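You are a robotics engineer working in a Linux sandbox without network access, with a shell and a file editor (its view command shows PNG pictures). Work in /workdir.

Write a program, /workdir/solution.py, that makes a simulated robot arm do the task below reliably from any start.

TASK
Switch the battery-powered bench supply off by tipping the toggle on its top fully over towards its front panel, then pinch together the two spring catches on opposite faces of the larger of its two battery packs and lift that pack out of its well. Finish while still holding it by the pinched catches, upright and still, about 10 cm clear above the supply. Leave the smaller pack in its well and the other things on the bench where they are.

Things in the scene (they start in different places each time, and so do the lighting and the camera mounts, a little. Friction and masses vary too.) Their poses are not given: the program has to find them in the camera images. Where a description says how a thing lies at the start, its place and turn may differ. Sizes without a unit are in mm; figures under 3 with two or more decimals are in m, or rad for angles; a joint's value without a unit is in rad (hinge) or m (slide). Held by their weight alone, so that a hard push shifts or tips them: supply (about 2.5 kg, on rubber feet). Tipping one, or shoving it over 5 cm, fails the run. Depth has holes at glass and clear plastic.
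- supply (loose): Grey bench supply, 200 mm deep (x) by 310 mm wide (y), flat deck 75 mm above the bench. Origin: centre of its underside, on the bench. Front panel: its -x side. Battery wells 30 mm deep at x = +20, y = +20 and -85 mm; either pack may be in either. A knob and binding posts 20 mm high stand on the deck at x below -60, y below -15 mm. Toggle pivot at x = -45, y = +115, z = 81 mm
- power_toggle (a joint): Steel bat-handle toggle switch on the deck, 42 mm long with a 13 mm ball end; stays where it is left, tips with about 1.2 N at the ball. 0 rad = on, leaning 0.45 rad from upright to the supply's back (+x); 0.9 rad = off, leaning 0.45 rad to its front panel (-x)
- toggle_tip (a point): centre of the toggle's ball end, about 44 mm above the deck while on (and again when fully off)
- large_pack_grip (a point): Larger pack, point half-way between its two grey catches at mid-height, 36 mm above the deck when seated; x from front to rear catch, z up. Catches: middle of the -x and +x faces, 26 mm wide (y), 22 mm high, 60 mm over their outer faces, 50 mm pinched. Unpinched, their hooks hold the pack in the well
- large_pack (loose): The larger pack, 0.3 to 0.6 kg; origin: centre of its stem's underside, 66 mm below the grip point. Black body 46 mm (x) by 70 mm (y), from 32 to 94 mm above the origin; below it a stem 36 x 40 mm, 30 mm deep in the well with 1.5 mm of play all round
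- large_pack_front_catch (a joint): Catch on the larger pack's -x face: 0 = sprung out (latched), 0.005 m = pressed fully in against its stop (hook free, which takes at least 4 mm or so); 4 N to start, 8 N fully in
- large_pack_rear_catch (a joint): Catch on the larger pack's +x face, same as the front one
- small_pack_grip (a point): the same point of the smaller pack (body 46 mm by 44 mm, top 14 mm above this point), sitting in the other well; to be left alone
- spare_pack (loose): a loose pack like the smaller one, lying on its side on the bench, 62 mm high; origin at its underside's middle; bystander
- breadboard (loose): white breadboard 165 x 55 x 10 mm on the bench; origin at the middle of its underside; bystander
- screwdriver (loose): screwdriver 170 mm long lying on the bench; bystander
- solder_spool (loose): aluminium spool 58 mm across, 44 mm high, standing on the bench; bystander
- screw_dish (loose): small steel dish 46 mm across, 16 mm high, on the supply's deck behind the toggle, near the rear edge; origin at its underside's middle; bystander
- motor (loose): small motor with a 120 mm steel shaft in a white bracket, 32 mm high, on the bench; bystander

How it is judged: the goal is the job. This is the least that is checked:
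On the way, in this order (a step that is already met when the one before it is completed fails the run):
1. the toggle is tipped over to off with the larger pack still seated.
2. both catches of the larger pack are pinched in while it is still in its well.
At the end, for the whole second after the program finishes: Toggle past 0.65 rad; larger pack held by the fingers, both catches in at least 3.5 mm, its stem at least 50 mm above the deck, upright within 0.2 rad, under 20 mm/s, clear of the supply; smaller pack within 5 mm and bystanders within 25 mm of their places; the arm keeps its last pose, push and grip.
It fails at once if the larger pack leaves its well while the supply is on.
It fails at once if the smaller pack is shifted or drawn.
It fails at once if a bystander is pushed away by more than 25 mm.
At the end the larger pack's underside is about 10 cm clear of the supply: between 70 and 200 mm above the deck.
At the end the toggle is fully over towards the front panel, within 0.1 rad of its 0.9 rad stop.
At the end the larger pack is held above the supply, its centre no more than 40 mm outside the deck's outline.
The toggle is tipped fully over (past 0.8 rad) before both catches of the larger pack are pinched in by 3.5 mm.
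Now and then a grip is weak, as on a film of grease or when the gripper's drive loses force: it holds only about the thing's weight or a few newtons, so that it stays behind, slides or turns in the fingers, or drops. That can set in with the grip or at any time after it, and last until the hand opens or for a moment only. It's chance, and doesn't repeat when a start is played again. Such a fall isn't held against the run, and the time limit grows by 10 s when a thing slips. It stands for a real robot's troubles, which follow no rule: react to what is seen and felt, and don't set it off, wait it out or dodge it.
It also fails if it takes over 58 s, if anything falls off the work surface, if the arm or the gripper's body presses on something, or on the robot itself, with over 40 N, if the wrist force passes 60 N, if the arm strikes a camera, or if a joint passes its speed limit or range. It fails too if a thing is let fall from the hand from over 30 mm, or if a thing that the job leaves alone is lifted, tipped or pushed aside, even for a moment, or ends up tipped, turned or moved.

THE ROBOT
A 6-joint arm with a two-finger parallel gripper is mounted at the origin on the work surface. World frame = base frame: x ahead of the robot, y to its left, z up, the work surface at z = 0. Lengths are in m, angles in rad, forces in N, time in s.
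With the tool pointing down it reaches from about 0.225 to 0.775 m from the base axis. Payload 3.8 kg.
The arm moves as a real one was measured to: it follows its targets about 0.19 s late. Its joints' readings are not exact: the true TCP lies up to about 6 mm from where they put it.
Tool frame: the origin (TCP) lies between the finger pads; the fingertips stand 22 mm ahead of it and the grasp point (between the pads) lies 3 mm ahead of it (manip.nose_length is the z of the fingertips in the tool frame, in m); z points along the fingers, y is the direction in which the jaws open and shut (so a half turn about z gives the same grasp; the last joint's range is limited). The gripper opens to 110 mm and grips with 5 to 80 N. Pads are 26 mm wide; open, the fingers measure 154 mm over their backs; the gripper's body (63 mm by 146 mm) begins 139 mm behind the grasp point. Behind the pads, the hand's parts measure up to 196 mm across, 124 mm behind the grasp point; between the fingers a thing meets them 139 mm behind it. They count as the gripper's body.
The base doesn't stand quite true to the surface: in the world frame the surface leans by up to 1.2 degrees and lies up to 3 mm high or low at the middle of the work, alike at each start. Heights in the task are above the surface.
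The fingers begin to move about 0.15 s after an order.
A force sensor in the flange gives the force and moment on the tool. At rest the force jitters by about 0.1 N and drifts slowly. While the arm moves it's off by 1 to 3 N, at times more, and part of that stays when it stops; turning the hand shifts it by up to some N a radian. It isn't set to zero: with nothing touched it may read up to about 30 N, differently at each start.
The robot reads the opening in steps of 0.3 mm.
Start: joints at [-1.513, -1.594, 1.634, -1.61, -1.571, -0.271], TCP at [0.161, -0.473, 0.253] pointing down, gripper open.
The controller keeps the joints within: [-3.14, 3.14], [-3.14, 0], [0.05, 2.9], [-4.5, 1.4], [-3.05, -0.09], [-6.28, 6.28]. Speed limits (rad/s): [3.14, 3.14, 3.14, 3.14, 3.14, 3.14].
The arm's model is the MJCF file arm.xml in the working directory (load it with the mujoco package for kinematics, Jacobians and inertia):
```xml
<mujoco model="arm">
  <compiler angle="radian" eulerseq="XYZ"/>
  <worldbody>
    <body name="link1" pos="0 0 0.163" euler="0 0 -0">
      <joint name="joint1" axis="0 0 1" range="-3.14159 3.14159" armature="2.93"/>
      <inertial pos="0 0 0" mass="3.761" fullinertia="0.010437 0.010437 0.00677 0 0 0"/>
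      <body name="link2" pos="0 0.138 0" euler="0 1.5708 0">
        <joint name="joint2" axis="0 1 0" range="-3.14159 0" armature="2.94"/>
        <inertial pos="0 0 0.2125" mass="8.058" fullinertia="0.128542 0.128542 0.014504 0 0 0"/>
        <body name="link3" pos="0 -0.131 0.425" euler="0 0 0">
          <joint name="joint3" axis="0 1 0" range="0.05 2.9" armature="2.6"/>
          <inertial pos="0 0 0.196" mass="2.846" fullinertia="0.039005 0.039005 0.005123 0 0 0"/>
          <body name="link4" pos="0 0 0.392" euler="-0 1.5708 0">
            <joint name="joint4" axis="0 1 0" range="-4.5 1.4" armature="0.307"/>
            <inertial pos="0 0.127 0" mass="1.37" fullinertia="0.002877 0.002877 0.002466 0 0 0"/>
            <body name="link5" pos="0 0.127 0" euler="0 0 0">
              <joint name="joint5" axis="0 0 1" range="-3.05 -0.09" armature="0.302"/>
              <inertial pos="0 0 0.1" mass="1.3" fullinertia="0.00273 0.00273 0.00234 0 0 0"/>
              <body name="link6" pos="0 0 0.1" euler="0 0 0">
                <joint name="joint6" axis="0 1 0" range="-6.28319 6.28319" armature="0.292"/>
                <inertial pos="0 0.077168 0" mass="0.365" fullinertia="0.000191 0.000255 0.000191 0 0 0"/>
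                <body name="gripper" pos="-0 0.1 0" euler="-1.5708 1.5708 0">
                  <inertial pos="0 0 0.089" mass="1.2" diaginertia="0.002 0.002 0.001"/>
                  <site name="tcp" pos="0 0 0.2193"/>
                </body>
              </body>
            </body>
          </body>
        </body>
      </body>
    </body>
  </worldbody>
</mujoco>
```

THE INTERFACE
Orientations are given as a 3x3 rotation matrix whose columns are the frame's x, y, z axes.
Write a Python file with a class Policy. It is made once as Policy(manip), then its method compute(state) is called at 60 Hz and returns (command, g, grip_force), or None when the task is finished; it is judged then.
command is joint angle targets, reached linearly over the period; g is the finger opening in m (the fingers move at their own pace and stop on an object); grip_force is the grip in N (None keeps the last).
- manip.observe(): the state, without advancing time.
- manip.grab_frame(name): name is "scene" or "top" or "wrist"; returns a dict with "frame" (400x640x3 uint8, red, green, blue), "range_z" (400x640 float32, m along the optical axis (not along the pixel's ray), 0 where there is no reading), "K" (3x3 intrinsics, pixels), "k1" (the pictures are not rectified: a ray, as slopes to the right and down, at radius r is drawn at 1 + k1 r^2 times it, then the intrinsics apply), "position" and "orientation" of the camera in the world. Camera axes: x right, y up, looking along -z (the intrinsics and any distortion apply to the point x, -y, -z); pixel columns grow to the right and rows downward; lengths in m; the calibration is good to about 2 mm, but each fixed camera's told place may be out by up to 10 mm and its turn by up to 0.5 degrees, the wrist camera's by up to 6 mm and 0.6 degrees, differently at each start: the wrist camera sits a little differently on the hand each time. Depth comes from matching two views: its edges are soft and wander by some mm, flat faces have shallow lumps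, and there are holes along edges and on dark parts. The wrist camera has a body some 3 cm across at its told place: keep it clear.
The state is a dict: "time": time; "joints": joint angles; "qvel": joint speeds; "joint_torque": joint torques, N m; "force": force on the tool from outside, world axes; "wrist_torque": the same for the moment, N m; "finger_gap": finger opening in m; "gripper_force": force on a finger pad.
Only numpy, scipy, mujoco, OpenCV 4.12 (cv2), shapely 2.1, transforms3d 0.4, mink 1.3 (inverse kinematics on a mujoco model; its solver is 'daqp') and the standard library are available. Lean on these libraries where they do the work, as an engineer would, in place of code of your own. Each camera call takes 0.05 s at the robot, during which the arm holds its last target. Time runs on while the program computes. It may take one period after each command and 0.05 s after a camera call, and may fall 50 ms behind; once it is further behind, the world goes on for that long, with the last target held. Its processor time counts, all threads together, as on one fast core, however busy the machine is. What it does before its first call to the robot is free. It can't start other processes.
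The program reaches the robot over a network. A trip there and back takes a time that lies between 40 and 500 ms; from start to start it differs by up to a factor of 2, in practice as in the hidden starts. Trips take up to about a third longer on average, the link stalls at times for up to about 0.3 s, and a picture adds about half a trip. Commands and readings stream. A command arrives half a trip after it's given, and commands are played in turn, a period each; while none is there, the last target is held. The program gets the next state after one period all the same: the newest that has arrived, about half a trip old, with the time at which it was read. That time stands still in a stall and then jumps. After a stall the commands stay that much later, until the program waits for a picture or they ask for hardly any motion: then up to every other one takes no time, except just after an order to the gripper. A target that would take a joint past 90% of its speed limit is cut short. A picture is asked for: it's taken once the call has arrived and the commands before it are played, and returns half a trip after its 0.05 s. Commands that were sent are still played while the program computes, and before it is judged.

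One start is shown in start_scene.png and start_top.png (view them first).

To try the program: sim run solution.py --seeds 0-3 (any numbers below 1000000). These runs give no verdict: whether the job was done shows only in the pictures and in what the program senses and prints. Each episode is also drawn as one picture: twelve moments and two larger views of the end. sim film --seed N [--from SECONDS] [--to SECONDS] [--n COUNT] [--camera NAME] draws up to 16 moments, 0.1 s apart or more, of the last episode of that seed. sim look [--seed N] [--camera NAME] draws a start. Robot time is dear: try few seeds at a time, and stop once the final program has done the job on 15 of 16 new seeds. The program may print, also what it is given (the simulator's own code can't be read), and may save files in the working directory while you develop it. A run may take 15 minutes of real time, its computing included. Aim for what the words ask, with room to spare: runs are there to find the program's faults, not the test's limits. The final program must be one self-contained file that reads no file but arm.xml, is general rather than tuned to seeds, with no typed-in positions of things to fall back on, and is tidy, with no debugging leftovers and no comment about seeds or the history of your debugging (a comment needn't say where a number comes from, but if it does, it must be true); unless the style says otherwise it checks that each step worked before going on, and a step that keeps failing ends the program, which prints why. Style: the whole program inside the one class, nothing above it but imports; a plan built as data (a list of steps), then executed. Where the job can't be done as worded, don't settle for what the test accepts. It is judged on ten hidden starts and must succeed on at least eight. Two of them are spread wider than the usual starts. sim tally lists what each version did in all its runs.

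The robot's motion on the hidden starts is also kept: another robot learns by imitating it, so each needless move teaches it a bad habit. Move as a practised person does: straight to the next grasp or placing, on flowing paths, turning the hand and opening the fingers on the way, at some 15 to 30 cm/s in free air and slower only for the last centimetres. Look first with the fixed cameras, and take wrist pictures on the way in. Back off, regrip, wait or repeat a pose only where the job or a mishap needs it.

View /workdir/start_scene.png

View /workdir/start_top.png

```bash
cd /workdir; ls -la; cat arm.xml; sim --help; sim run --help; sim look --help; sim film --help; nproc; python -V
```

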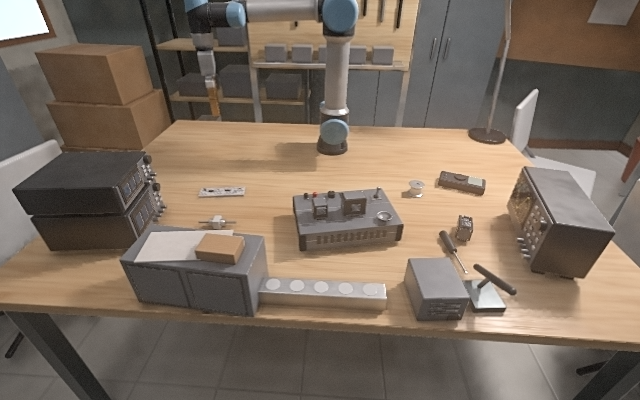

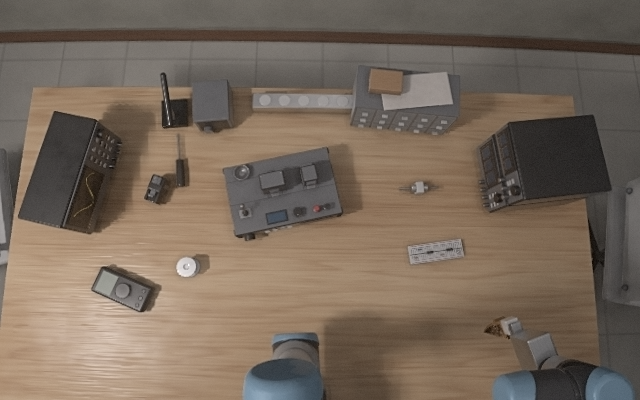

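```text
total 668
drwxr-xr-x  3 agent agent   4096 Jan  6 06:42 .
drwxr-xr-x 23 root  root    4096 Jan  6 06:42 ..
-rw-r--r--  1 agent agent   1907 Jan  1  1970 arm.xml
drwxr-xr-x  2 agent agent   4096 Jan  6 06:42 pics
-rw-r--r--  1 agent agent 344953 Jan  1  1970 start_scene.png
-rw-r--r--  1 agent agent 319235 Jan  1  1970 start_top.png
<mujoco model="arm">
  <compiler angle="radian" eulerseq="XYZ"/>
  <worldbody>
    <body name="link1" pos="0 0 0.163" euler="0 0 -0">
      <joint name="joint1" axis="0 0 1" range="-3.14159 3.14159" armature="2.93"/>
      <inertial pos="0 0 0" mass="3.761" fullinertia="0.010437 0.010437 0.00677 0 0 0"/>
      <body name="link2" pos="0 0.138 0" euler="0 1.5708 0">
        <joint name="joint2" axis="0 1 0" range="-3.14159 0" armature="2.94"/>
        <inertial pos="0 0 0.2125" mass="8.058" fullinertia="0.128542 0.128542 0.014504 0 0 0"/>
        <body name="link3" pos="0 -0.131 0.425" euler="0 0 0">
          <joint name="joint3" axis="0 1 0" range="0.05 2.9" armature="2.6"/>
          <inertial pos="0 0 0.196" mass="2.846" fullinertia="0.039005 0.039005 0.005123 0 0 0"/>
          <body name="link4" pos="0 0 0.392" euler="-0 1.5708 0">
            <joint name="joint4" axis="0 1 0" range="-4.5 1.4" armature="0.307"/>
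            <inertial pos="0 0.127 0" mass="1.37" fullinertia="0.002877 0.002877 0.002466 0 0 0"/>
            <body name="link5" pos="0 0.127 0" euler="0 0 0">
              <joint name="joint5" axis="0 0 1" range="-3.05 -0.09" armature="0.302"/>
              <inertial pos="0 0 0.1" mass="1.3" fullinertia="0.00273 0.00273 0.00234 0 0 0"/>
              <body name="link6" pos="0 0 0.1" euler="0 0 0">
                <joint name="joint6" axis="0 1 0" range="-6.28319 6.28319" armature="0.292"/>
                <inertial pos="0 0.077168 0" mass="0.365" fullinertia="0.000191 0.000255 0.000191 0 0 0"/>
                <body name="gripper" pos="-0 0.1 0" euler="-1.5708 1.5708 0">
                  <inertial pos="0 0 0.089" mass="1.2" diaginertia="0.002 0.002 0.001"/>
                  <site name="tcp" pos="0 0 0.2193"/>
                </body>
              </body>
            </body>
          </body>
        </body>
      </body>
    </body>
  </worldbody>
</mujoco>usage: sim [-h] {run,look,film,tally} ...

positional arguments:
  {run,look,film,tally}

options:
  -h, --help            show this help message and exit
usage: sim run [-h] [--seeds SEEDS] [--film] program

positional arguments:
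  program

options:
  -h, --help     show this help message and exit
  --seeds SEEDS
  --film
usage: sim look [-h] [--seed SEED] [--camera CAMERA]

options:
  -h, --help       show this help message and exit
  --seed SEED
  --camera CAMERA
usage: sim film [-h] [--seed SEED] [--from START] [--to STOP] [--n N]
                [--camera CAMERA]

options:
  -h, --help       show this help message and exit
  --seed SEED
  --from START
  --to STOP
  --n N
  --camera CAMERA
4
Python 3.13.15
```

```bash
cd /workdir; mkdir -p data dev; cat > dev/cap.py <<'E'
import numpy as np, pickle, time, os
class Policy:
    def __init__(s, manip):
        s.m=manip; s.n=0
    def compute(s, st):
        print([a for a in dir(s.m) if not a.startswith('_')], s.m.nose_length)
        print(st)
        d={}
        for c in ['top','scene','wrist']:
            d[c]=s.m.grab_frame(c); print(c, s.m.observe()['time'], {k:v for k,v in d[c].items() if k not in('frame','range_z')})
        d['st']=st
        i=len(os.listdir('/workdir/data'))
        pickle.dump(d,open(f'/workdir/data/cap{i}_{os.getpid()}.pkl','wb'))
        return None
E
sim run dev/cap.py --seeds 0-5; ls data pics; sim look --seed 1 --camera wrist
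```

```text
seed 0: ran (1.73 s)
  peaks (forces smoothed over 0.04 s; joint_speed as a share of its limit): {'wrist_N': 0.02, 'joint_speed': 0.0}
  printed:
    ['Unreachable', 'grab_frame', 'nose_length', 'observe'] 0.022
    {'time': 0.0, 'joints': array([-1.513296, -1.594296,  1.6338  , -1.610304, -1.5708  , -0.271308]), 'qvel': array([ 0.00082044, -0.00015377, -0.00097247, -0.00079558, -0.00125447,
           -0.00018303]), 'joint_torque': array([-1.24541584e-01, -2.39006154e+01, -2.45226000e+01, -2.78135911e+00,
           -1.83530344e-02,  1.59809856e-03]), 'force': array([  5.8525006 ,  11.00747467, -18.42214388]), 'wrist_torque': array([ 0.38095428, -0.37577896, -0.10288255]), 'gripper_force': 0.0, 'finger_gap': 0.11056500000000001}
    top 0.1083 {'K': array([[412.43638709,   0.        , 313.77319611],
           [  0.        , 412.43638709, 201.70158244],
           [  0.        ,   0.        ,   1.        ]]), 'k1': -0.06321710680496545, 'position': array([ 0.30661204, -0.02335809,  1.21242618]), 'orientation': array([[-0.02760906,  0.97351861, -0.22693446],
           [-0.99961134, -0.02601097,  0.01003007],
           [ 0.00386168,  0.22712318,  0.97385838]])}
    scene 0.25 {'K': array([[319.50879322,   0.        , 319.14024126],
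           [  0.        , 319.50879322, 193.49335977],
           [  0.        ,   0.        ,   1.        ]]), 'k1': 0.010339579423534452, 'position': array([1.39538075, 0.04552822, 0.71972247]), 'orientation': array([[-0.07649308, -0.59047949,  0.80341943],
           [ 0.99706853, -0.04673607,  0.06058125],
           [ 0.00177668,  0.80569828,  0.5923235 ]])}
    wrist 0.4083 {'K': array([[312.00541926,   0.        , 319.99039737],
           [  0.        , 312.00541926, 196.7257514 ],
           [  0.        ,   0.        ,   1.        ]]), 'k1': -0.061156189120723466, 'position': array([ 0.21028834, -0.53955927,  0.45152582]), 'orientation': array([[-9.46375984e-01,  3.13502431e-01,  7.80302706e-02],
           [-3.23066332e-01, -9.18953470e-01, -2.26169552e-01],
           [ 8.01483677e-04, -2.39250385e-01,  9.70957574e-01]])}
seed 1: ran (1.81 s)
  peaks (forces smoothed over 0.04 s; joint_speed as a share of its limit): {'wrist_N': 0.02, 'joint_speed': 0.0}
  printed:
    ['Unreachable', 'grab_frame', 'nose_length', 'observe'] 0.022
    {'time': 0.0, 'joints': array([-1.513296, -1.594296,  1.6338  , -1.610304, -1.5708  , -0.271296]), 'qvel': array([-0.00010621,  0.00049945, -0.00077483, -0.00029365,  0.0013241 ,
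            0.00098619]), 'joint_torque': array([-1.23671057e-01, -2.39058794e+01, -2.45206131e+01, -2.78076294e+00,
           -1.39170260e-02,  3.73064997e-03]), 'force': array([  1.57260428, -10.66559897,  -4.75503567]), 'wrist_torque': array([-0.12691048, -0.00703981, -0.01705823]), 'gripper_force': 0.0, 'finger_gap': 0.11056500000000001}
    top 0.125 {'K': array([[412.43638709,   0.        , 313.77319611],
           [  0.        , 412.43638709, 201.70158244],
           [  0.        ,   0.        ,   1.        ]]), 'k1': -0.06321710680496545, 'position': array([ 0.28396215, -0.01115603,  1.2299772 ]), 'orientation': array([[-0.0389755 ,  0.97123408, -0.23491544],
           [-0.99922164, -0.03931415,  0.00324334],
           [-0.00608546,  0.234859  ,  0.9720104 ]])}
    scene 0.3 {'K': array([[319.50879322,   0.        , 319.14024126],
           [  0.        , 319.50879322, 193.49335977],
           [  0.        ,   0.        ,   1.        ]]), 'k1': 0.010339579423534452, 'position': array([1.4003723 , 0.02499864, 0.67770749]), 'orientation': array([[-0.04419729, -0.57402881,  0.81764144],
           [ 0.99901938, -0.02754288,  0.034665  ],
           [ 0.00262149,  0.81837174,  0.57468323]])}
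    wrist 0.475 {'K': array([[312.00541926,   0.        , 319.99039737],
           [  0.        , 312.00541926, 196.7257514 ],
           [  0.        ,   0.        ,   1.        ]]), 'k1': -0.061156189120723466, 'position': array([ 0.2102934 , -0.53955805,  0.45153388]), 'orientation': array([[-9.46375983e-01,  3.13502425e-01,  7.80303085e-02],
           [-3.23066335e-01, -9.18953492e-01, -2.26169456e-01],
           [ 8.01551693e-04, -2.39250307e-01,  9.70957593e-01]])}
seed 2: ran (1.77 s)
  peaks (forces smoothed over 0.04 s; joint_speed as a share of its limit): {'wrist_N': 0.02, 'joint_speed': 0.0}
  printed:
    ['Unreachable', 'grab_frame', 'nose_length', 'observe'] 0.022
    {'time': 0.0, 'joints': array([-1.513296, -1.594296,  1.6338  , -1.610304, -1.5708  , -0.271296]), 'qvel': array([-0.00027331, -0.00033718,  0.00122158,  0.0002456 ,  0.00067481,
           -0.00116834]), 'joint_torque': array([-1.24527163e-01, -2.39094180e+01, -2.45227568e+01, -2.78143913e+00,
           -1.79887786e-02, -2.89931673e-03]), 'force': array([ -0.43973125,  -3.92296401, -15.85512043]), 'wrist_torque': array([-0.02281641,  0.23320103, -0.05620839]), 'gripper_force': 0.0, 'finger_gap': 0.11056500000000001}
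    top 0.1167 {'K': array([[412.43638709,   0.        , 313.77319611],
           [  0.        , 412.43638709, 201.70158244],
           [  0.        ,   0.        ,   1.        ]]), 'k1': -0.06321710680496545, 'position': array([0.29878916, 0.00395257, 1.23981913]), 'orientation': array([[-0.10054482,  0.96749891, -0.23202716],
           [-0.99490789, -0.09612869,  0.0302914 ],
           [ 0.00700243,  0.2338913 ,  0.97223754]])}
    scene 0.275 {'K': array([[319.50879322,   0.        , 319.14024126],
           [  0.        , 319.50879322, 193.49335977],
           [  0.        ,   0.        ,   1.        ]]), 'k1': 0.010339579423534452, 'position': array([1.4136086 , 0.05478571, 0.70166428]), 'orientation': array([[-0.08311883, -0.5861198 ,  0.80594965],
           [ 0.99626412, -0.02985672,  0.08103322],
           [-0.02343216,  0.8096741 ,  0.58641178]])}
    wrist 0.4333 {'K': array([[312.00541926,   0.        , 319.99039737],
           [  0.        , 312.00541926, 196.7257514 ],
           [  0.        ,   0.        ,   1.        ]]), 'k1': -0.061156189120723466, 'position': array([ 0.21028897, -0.53954587,  0.45154602]), 'orientation': array([[-9.46376039e-01,  3.13502221e-01,  7.80304423e-02],
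           [-3.23066169e-01, -9.18953550e-01, -2.26169457e-01],
           [ 8.01724832e-04, -2.39250351e-01,  9.70957582e-01]])}
seed 3: ran (1.72 s)
  peaks (forces smoothed over 0.04 s; joint_speed as a share of its limit): {'wrist_N': 0.02, 'joint_speed': 0.0}
  printed:
    ['Unreachable', 'grab_frame', 'nose_length', 'observe'] 0.022
    {'time': 0.0, 'joints': array([-1.513296, -1.594296,  1.6338  , -1.610304, -1.5708  , -0.271296]), 'qvel': array([-0.00049399,  0.00093276,  0.0005161 ,  0.00051234, -0.00040186,
           -0.00085366]), 'joint_torque': array([-1.27887040e-01, -2.39153631e+01, -2.45236612e+01, -2.77693543e+00,
           -1.60944498e-02, -5.83325139e-04]), 'force': array([5.24783725, 0.10289463, 0.73227271]), 'wrist_torque': array([ 0.00271942, -0.06538191, -0.04004242]), 'gripper_force': 0.0, 'finger_gap': 0.11056500000000001}
    top 0.1167 {'K': array([[412.43638709,   0.        , 313.77319611],
           [  0.        , 412.43638709, 201.70158244],
           [  0.        ,   0.        ,   1.        ]]), 'k1': -0.06321710680496545, 'position': array([ 0.31135131, -0.01259537,  1.24013684]), 'orientation': array([[ 0.02316087,  0.97938214, -0.2006843 ],
           [-0.99972622,  0.02335699, -0.00139079],
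           [ 0.00332526,  0.20066157,  0.97965498]])}
    scene 0.25 {'K': array([[319.50879322,   0.        , 319.14024126],
           [  0.        , 319.50879322, 193.49335977],
           [  0.        ,   0.        ,   1.        ]]), 'k1': 0.010339579423534452, 'position': array([1.41411602, 0.04025926, 0.70333254]), 'orientation': array([[-0.07436631, -0.58866529,  0.80494896],
           [ 0.99711386, -0.03152194,  0.06906749],
           [-0.01528408,  0.80776206,  0.58931049]])}
    wrist 0.3917 {'K': array([[312.00541926,   0.        , 319.99039737],
           [  0.        , 312.00541926, 196.7257514 ],
           [  0.        ,   0.        ,   1.        ]]), 'k1': -0.061156189120723466, 'position': array([ 0.21028838, -0.53955609,  0.45153035]), 'orientation': array([[-9.46375984e-01,  3.13502431e-01,  7.80302706e-02],
           [-3.23066332e-01, -9.18953470e-01, -2.26169552e-01],
           [ 8.01483677e-04, -2.39250385e-01,  9.70957574e-01]])}
seed 4: ran (1.77 s)
  peaks (forces smoothed over 0.04 s; joint_speed as a share of its limit): {'wrist_N': 0.02, 'joint_speed': 0.0}
  printed:
    ['Unreachable', 'grab_frame', 'nose_length', 'observe'] 0.022
    {'time': 0.0, 'joints': array([-1.513296, -1.594296,  1.6338  , -1.610304, -1.5708  , -0.271296]), 'qvel': array([ 3.90403086e-06,  5.80548238e-04, -1.16951179e-05, -8.36018993e-04,
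           -7.55625949e-04,  1.35721959e-04]), 'joint_torque': array([-1.25227251e-01, -2.39125327e+01, -2.45236792e+01, -2.77984719e+00,
           -2.15788622e-02, -2.20438690e-03]), 'force': array([-13.20130546,  -1.21692733,  -3.92836034]), 'wrist_torque': array([-0.0108144 ,  0.43772827, -0.08972355]), 'gripper_force': 0.0, 'finger_gap': 0.11056500000000001}
    top 0.1167 {'K': array([[412.43638709,   0.        , 313.77319611],
           [  0.        , 412.43638709, 201.70158244],
           [  0.        ,   0.        ,   1.        ]]), 'k1': -0.06321710680496545, 'position': array([ 0.28581965, -0.02482822,  1.23173085]), 'orientation': array([[ 0.08164625,  0.96850992, -0.23520718],
           [-0.99660212,  0.08190855, -0.00867142],
           [ 0.01086712,  0.23511597,  0.97190657]])}
    scene 0.2833 {'K': array([[319.50879322,   0.        , 319.14024126],
           [  0.        , 319.50879322, 193.49335977],
           [  0.        ,   0.        ,   1.        ]]), 'k1': 0.010339579423534452, 'position': array([1.41122697, 0.06414976, 0.70620423]), 'orientation': array([[-0.06777381, -0.56663687,  0.8211756 ],
           [ 0.99758209, -0.02579516,  0.06453364],
           [-0.01538479,  0.82356376,  0.56701502]])}
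    wrist 0.4333 {'K': array([[312.00541926,   0.        , 319.99039737],
           [  0.        , 312.00541926, 196.7257514 ],
           [  0.        ,   0.        ,   1.        ]]), 'k1': -0.061156189120723466, 'position': array([ 0.21029697, -0.5395612 ,  0.45153412]), 'orientation': array([[-9.46376021e-01,  3.13502257e-01,  7.80305141e-02],
           [-3.23066221e-01, -9.18953527e-01, -2.26169475e-01],
           [ 8.01775194e-04, -2.39250392e-01,  9.70957572e-01]])}
seed 5: ran (1.72 s)
  peaks (forces smoothed over 0.04 s; joint_speed as a share of its limit): {'wrist_N': 0.02, 'joint_speed': 0.0}
  printed:
    ['Unreachable', 'grab_frame', 'nose_length', 'observe'] 0.022
    {'time': 0.0, 'joints': array([-1.513296, -1.594296,  1.6338  , -1.610304, -1.5708  , -0.271308]), 'qvel': array([ 0.00051448,  0.00167745, -0.00028384, -0.00143389,  0.00027585,
           -0.0002041 ]), 'joint_torque': array([-1.24830173e-01, -2.39198902e+01, -2.45277000e+01, -2.77799695e+00,
           -2.26562932e-02,  1.86128591e-03]), 'force': array([  2.41860254, -12.91050885,  -2.5606544 ]), 'wrist_torque': array([-0.72063544, -0.21235923,  0.38366659]), 'gripper_force': 0.0, 'finger_gap': 0.11056500000000001}
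    top 0.1083 {'K': array([[412.43638709,   0.        , 313.77319611],
           [  0.        , 412.43638709, 201.70158244],
           [  0.        ,   0.        ,   1.        ]]), 'k1': -0.06321710680496545, 'position': array([ 2.96097655e-01, -6.82395545e-04,  1.22052921e+00]), 'orientation': array([[-0.10623316,  0.96877691, -0.22402191],
           [-0.99433804, -0.10292889,  0.02641051],
           [ 0.00252757,  0.22555918,  0.97422619]])}
    scene 0.25 {'K': array([[319.50879322,   0.        , 319.14024126],
           [  0.        , 319.50879322, 193.49335977],
           [  0.        ,   0.        ,   1.        ]]), 'k1': 0.010339579423534452, 'position': array([1.40379569, 0.03574586, 0.70409015]), 'orientation': array([[-0.08519331, -0.57961908,  0.810422  ],
           [ 0.99632699, -0.05661041,  0.06424791],
           [ 0.008639  ,  0.8129188 ,  0.58231296]])}
    wrist 0.4 {'K': array([[312.00541926,   0.        , 319.99039737],
           [  0.        , 312.00541926, 196.7257514 ],
           [  0.        ,   0.        ,   1.        ]]), 'k1': -0.061156189120723466, 'position': array([ 0.21028554, -0.53954651,  0.45154047]), 'orientation': array([[-9.46375984e-01,  3.13502431e-01,  7.80302706e-02],
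           [-3.23066332e-01, -9.18953470e-01, -2.26169552e-01],
           [ 8.01483677e-04, -2.39250385e-01,  9.70957574e-01]])}
6 run
data:
cap0_911.pkl
cap1_916.pkl
cap2_914.pkl
cap3_915.pkl
cap4_1423.pkl
cap5_1420.pkl

pics:
picture: /workdir/pics/look_1.png
```

```bash
cd /workdir; cat > dev/v1.py <<'E'
import pickle,glob,numpy as np,cv2
def cloud(f):
    K=f['K'];v,u=np.mgrid[:400,:640]
    x=(u-K[0,2])/K[0,0];y=(v-K[1,2])/K[1,1];a,b=x.copy(),y.copy()
    for _ in range(6):
        s=1+f['k1']*(a*a+b*b);a,b=x/s,y/s
    z=f['range_z'];return np.stack([a*z,-b*z,-z],-1)@f['orientation'].T+f['position']
if __name__=='__main__':
  rows=[];r2=[]
  for p in sorted(glob.glob('data/cap*')):
    d=pickle.load(open(p,'rb'));f=d['top'];P=cloud(f)
    h=np.clip(P[...,2]/.16*255,0,255).astype('u1');c=cv2.applyColorMap(h,cv2.COLORMAP_TURBO);c[f['range_z']==0]=0
    rows.append(np.hstack([cv2.resize(x[90:290,180:460],None,fx=1.8,fy=1.8) for x in (f['frame'][...,::-1],c)]))
  cv2.imwrite('pics/a.png',np.vstack([np.hstack(rows[i:i+2]) for i in (0,2,4)]))
E
python dev/v1.py
```

View /workdir/pics/a.png

View /workdir/pics/look_1.png

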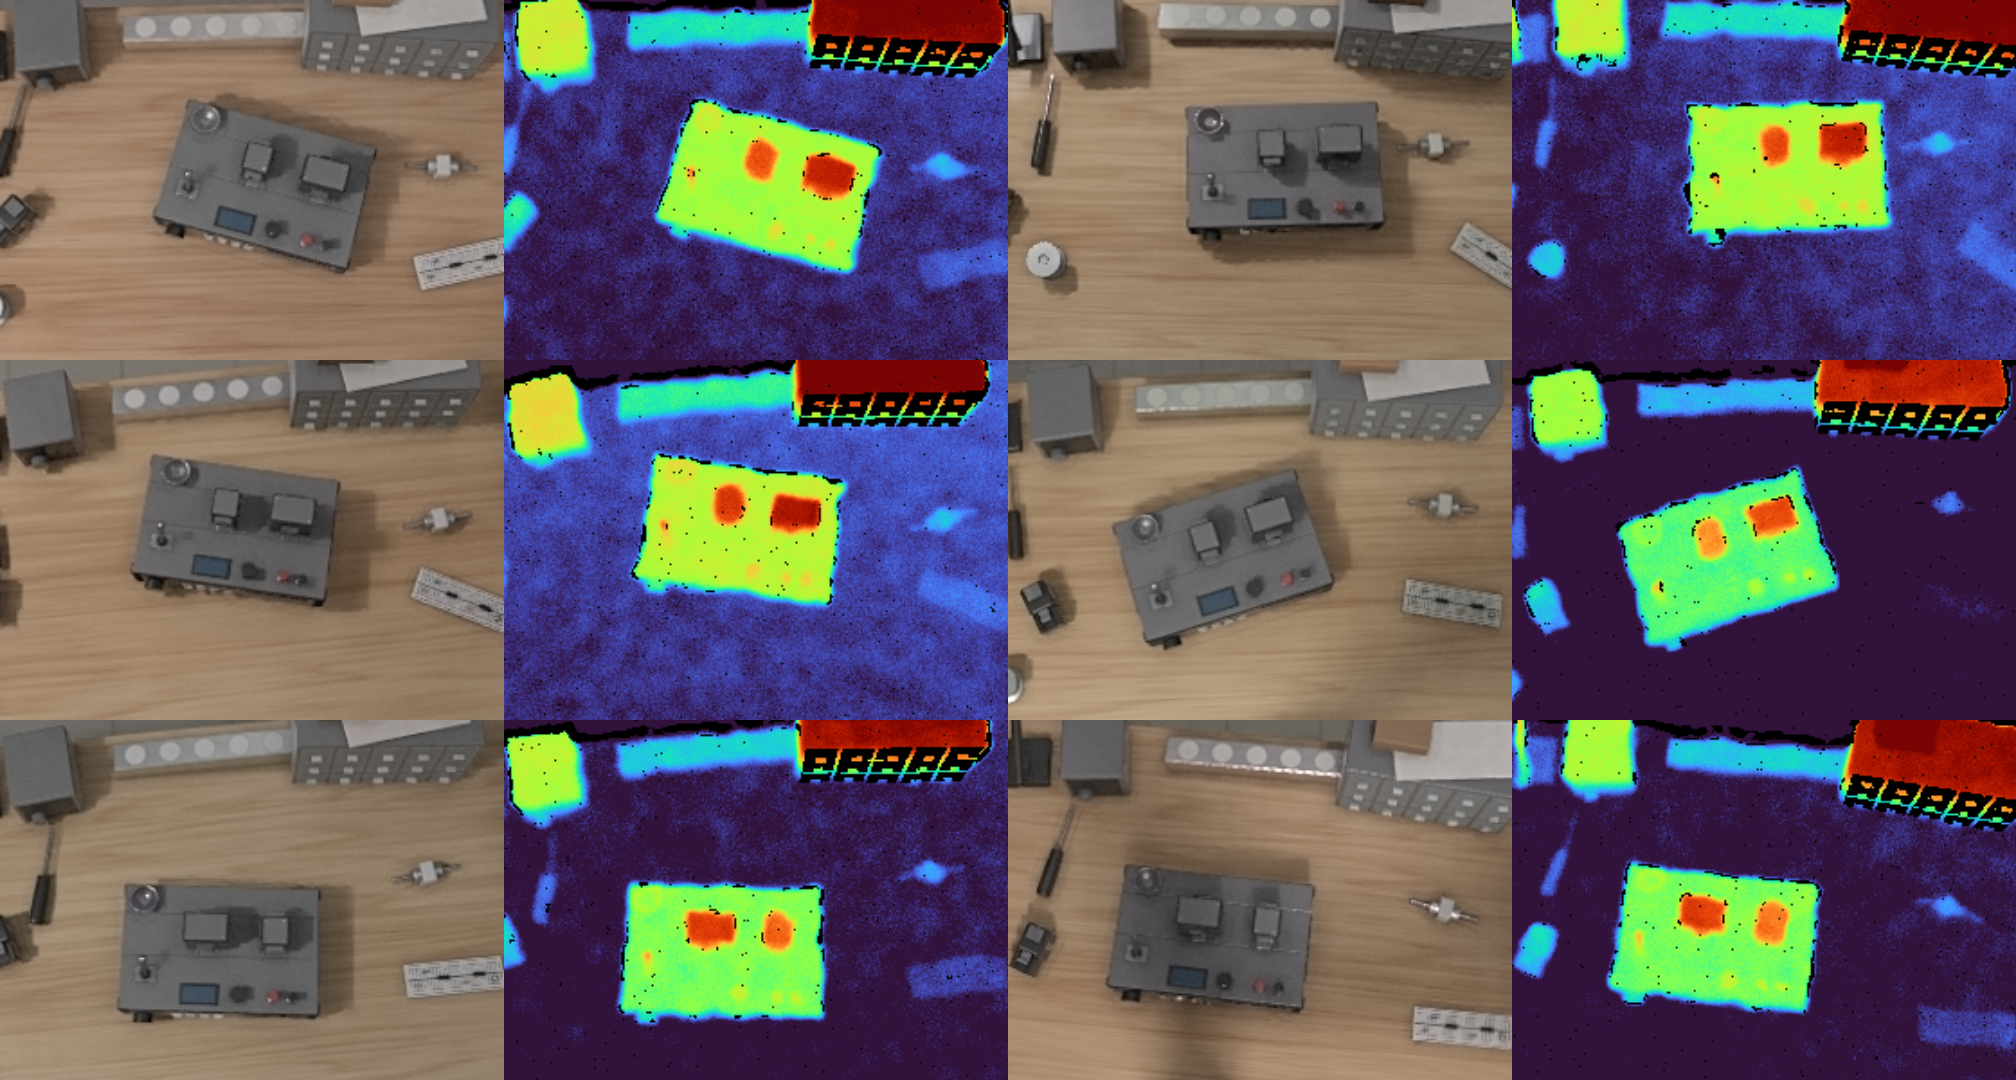

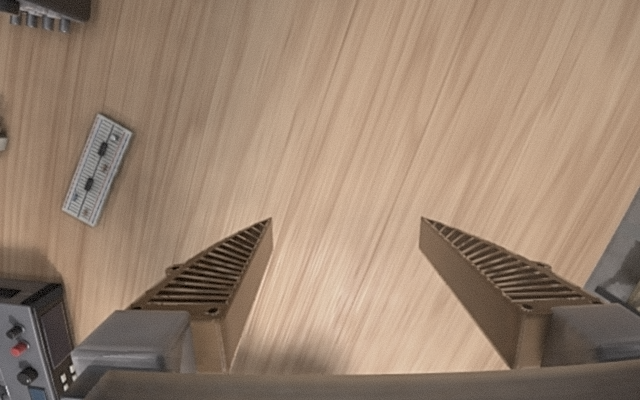

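```bash
cd /workdir; cat > dev/base.py <<'E'
import numpy as np, pickle, time, os, cv2, mujoco
from scipy.spatial.transform import Rotation as Rot
class Base:
    def __init__(s, manip):
        s.m=manip; s.model=mujoco.MjModel.from_xml_path('arm.xml'); s.d=mujoco.MjData(s.model); s.gen=None; s.g=.11; s.f=20; s.log=[]; s.pics={}
    def fk(s,q):
        s.d.qpos[:]=q; mujoco.mj_kinematics(s.model,s.d); mujoco.mj_comPos(s.model,s.d)
        return s.d.site_xpos[0].copy(), s.d.site_xmat[0].reshape(3,3).copy()
    def ik(s,p,R,q):
        J=np.zeros((6,6))
        for _ in range(3):
            a,B=s.fk(q); mujoco.mj_jacSite(s.model,s.d,J[:3],J[3:],0)
            q=q+np.linalg.solve(J,np.r_[p-a,Rot.from_matrix(R@B.T).as_rotvec()])
        return q
    def cloud(s,f):
        K=f['K'];v,u=np.mgrid[:400,:640]
        x=(u-K[0,2])/K[0,0];y=(v-K[1,2])/K[1,1];a,b=x.copy(),y.copy()
        for _ in range(6):
            k=1+f['k1']*(a*a+b*b);a,b=x/k,y/k
        z=f['range_z'];return np.stack([a*z,-b*z,-z],-1)@f['orientation'].T+f['position']
    def coarse(s,f):
        P=s.cloud(f); ok=(f['range_z']>0)&(np.hypot(P[...,0],P[...,1])<1.0)
        T=P[ok&(abs(P[...,2])<.03)][::7]; w=np.ones(len(T),bool)
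        for t in (.012,.008,.006,.006):
            c=np.linalg.lstsq(np.c_[T[w,:2],np.ones(w.sum())],T[w,2],rcond=None)[0]; w=abs(T[:,:2]@c[:2]+c[2]-T[:,2])<t
        h=P[...,2]-P[...,:2]@c[:2]-c[2]
        m=(ok&(abs(h-.075)<.012)).astype('u1'); m=cv2.morphologyEx(m,cv2.MORPH_OPEN,np.ones((3,3)))
        n,l,st,_=cv2.connectedComponentsWithStats(m); i=1+st[1:,4].argmax()
        (cx,cy),(a,b),t=cv2.minAreaRect(P[l==i][:,:2].astype('f4')); t=np.radians(t)+(np.pi/2 if a>b else 0); t=(t+np.pi/2)%np.pi-np.pi/2
        print('rect',cx,cy,a,b,t,c)
        R=Rot.from_rotvec([0,0,t]).as_matrix(); o=np.array([cx,cy,c@[cx,cy,1]]); L=(P[ok]-o)@R
        hs=[np.median(L[(abs(L[:,0]-.02)<.015)&(abs(L[:,1]-y)<.015),2]) for y in (.02,-.085)]; print(hs)
        return o,R,(.02,-.085)[int(np.argmax(hs))]
    def move(s,p,R,T):
        p0,R0=s.fk(s.q); rv=Rot.from_matrix(R@R0.T).as_rotvec(); n=int(T*60)
        for i in range(1,n+1):
            u=i/n;u=u**3*(10-15*u+6*u*u); s.q=s.ik(p0+(p-p0)*u,Rot.from_rotvec(rv*u).as_matrix()@R0,s.q); yield
    def wait(s,T):
        for i in range(int(T*60)): yield
    def pic(s,name,cam='wrist'):
        f=s.m.grab_frame(cam); f['st']=s.m.observe(); s.pics[name]=f; return f
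    def compute(s,st):
        s.st=st
        if s.gen is None: s.q=st['joints'].copy(); s.gen=s.run()
        s.log.append(np.r_[st['time'],s.fk(st['joints'])[0],s.fk(s.q)[0],st['force'],st['finger_gap'],st['gripper_force'],s.g])
        try: next(s.gen)
        except StopIteration:
            pickle.dump(dict(pics=s.pics,log=np.array(s.log),o=s.o,R=s.R,wy=s.wy),open(f'/workdir/data/{s.tag}_{s.o[0]*1000:.0f}_{s.o[1]*1000:.0f}.pkl','wb')); return None
        return s.q,s.g,s.f
E
cat dev/base.py > dev/e1.py; cat >> dev/e1.py <<'E'
class Policy(Base):
    tag='e1'
    def run(s):
        s.pic('start')
        o,R,wy=s.o,s.R,s.wy=s.coarse(s.pic('top','top'))
        p0,R0=s.fk(s.q); print(R0)
        G=R@np.array([[0,1,0],[1,0,0],[0,0,-1.]]).T
        if G[:,1]@R0[:,1]<0: G=G*[-1,-1,1]
        W=lambda *a:o+R@np.array(a)
        yield from s.move(W(-.06,.03,.22),G,3); s.pic('fly'); yield from s.wait(.6); s.pic('fly2')
        yield from s.move(W(-.06,.115,.18),G,1); yield from s.wait(.6); s.pic('tog')
        yield from s.move(W(-.06,.115,.13),G,1); yield from s.wait(.6); s.pic('tog2')
        yield from s.move(W(-.06,.115,.19),G,1)
        yield from s.move(W(.02,wy,.19),G,1.2); yield from s.wait(.6); s.pic('pack')
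        s.g=.09; yield from s.wait(1); s.pic('g90')
        s.g=.05; yield from s.wait(1); s.pic('g50')
        s.g=.0; s.f=5; yield from s.wait(1.5); s.pic('g0')
        s.g=.11; yield from s.wait(1.5)
        yield from s.move(W(.02,wy,.125),G,1.2); yield from s.wait(.6); s.pic('pack2')
E
sim run dev/e1.py --seeds 0,3,4 || sim run dev/e1.py --seeds 3-4; ls data pics
```

```text
seed 0: ran (19.42 s, 0.06 s of it while the program computed)
  peaks (forces smoothed over 0.04 s; joint_speed as a share of its limit): {'wrist_N': 1.83, 'joint_speed': 0.39}
  printed:
    rect 0.6011864542961121 -0.07354138791561127 0.31095969676971436 0.20881177484989166 -0.294232828292734 [ 0.01023817 -0.00515238 -0.00102687]
    [np.float64(0.12505676451544726), np.float64(0.14112323306362343)]
    [[-3.22911949e-01  9.46429011e-01 -4.01800692e-07]
     [ 9.46429011e-01  3.22911949e-01  4.64216213e-06]
     [ 4.52322316e-06  1.11873379e-06 -1.00000000e+00]]
seed 3: ran (19.52 s, 0.14 s of it while the program computed)
  peaks (forces smoothed over 0.04 s; joint_speed as a share of its limit): {'wrist_N': 1.19, 'joint_speed': 0.32}
  printed:
    rect 0.6120965480804443 -0.06217171251773834 0.20669487118721008 0.3138047158718109 0.04742506918823741 [ 0.01025262 -0.01227753 -0.00110242]
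    [np.float64(0.12587211384531102), np.float64(0.1394230205343243)]
    [[-3.22900592e-01  9.46432886e-01 -4.01786459e-07]
     [ 9.46432886e-01  3.22900592e-01  4.64212042e-06]
     [ 4.52319251e-06  1.11867951e-06 -1.00000000e+00]]
seed 4: ran (19.65 s, 0.07 s of it while the program computed)
  peaks (forces smoothed over 0.04 s; joint_speed as a share of its limit): {'wrist_N': 0.71, 'joint_speed': 0.4}
  printed:
    rect 0.5391185283660889 0.04567886143922806 0.3155643939971924 0.20799218118190765 -0.03033207323545728 [ 0.00863003 -0.00616894 -0.00736801]
    [np.float64(0.13947809209953382), np.float64(0.12659105570810553)]
    [[-3.22900592e-01  9.46432886e-01 -4.01786459e-07]
     [ 9.46432886e-01  3.22900592e-01  4.64212042e-06]
     [ 4.52319251e-06  1.11867951e-06 -1.00000000e+00]]
seed 0 drawn, picture: /workdir/pics/film_9_0.png
seed 3 drawn, picture: /workdir/pics/film_9_3.png
seed 4 drawn, picture: /workdir/pics/film_9_4.png
3 run
data:
cap0_911.pkl
cap1_916.pkl
cap2_914.pkl
cap3_915.pkl
cap4_1423.pkl
cap5_1420.pkl
e1_539_46.pkl
e1_601_-74.pkl
e1_612_-62.pkl

pics:
a.png
film_9_0.png
film_9_3.png
film_9_4.png
look_1.png
```

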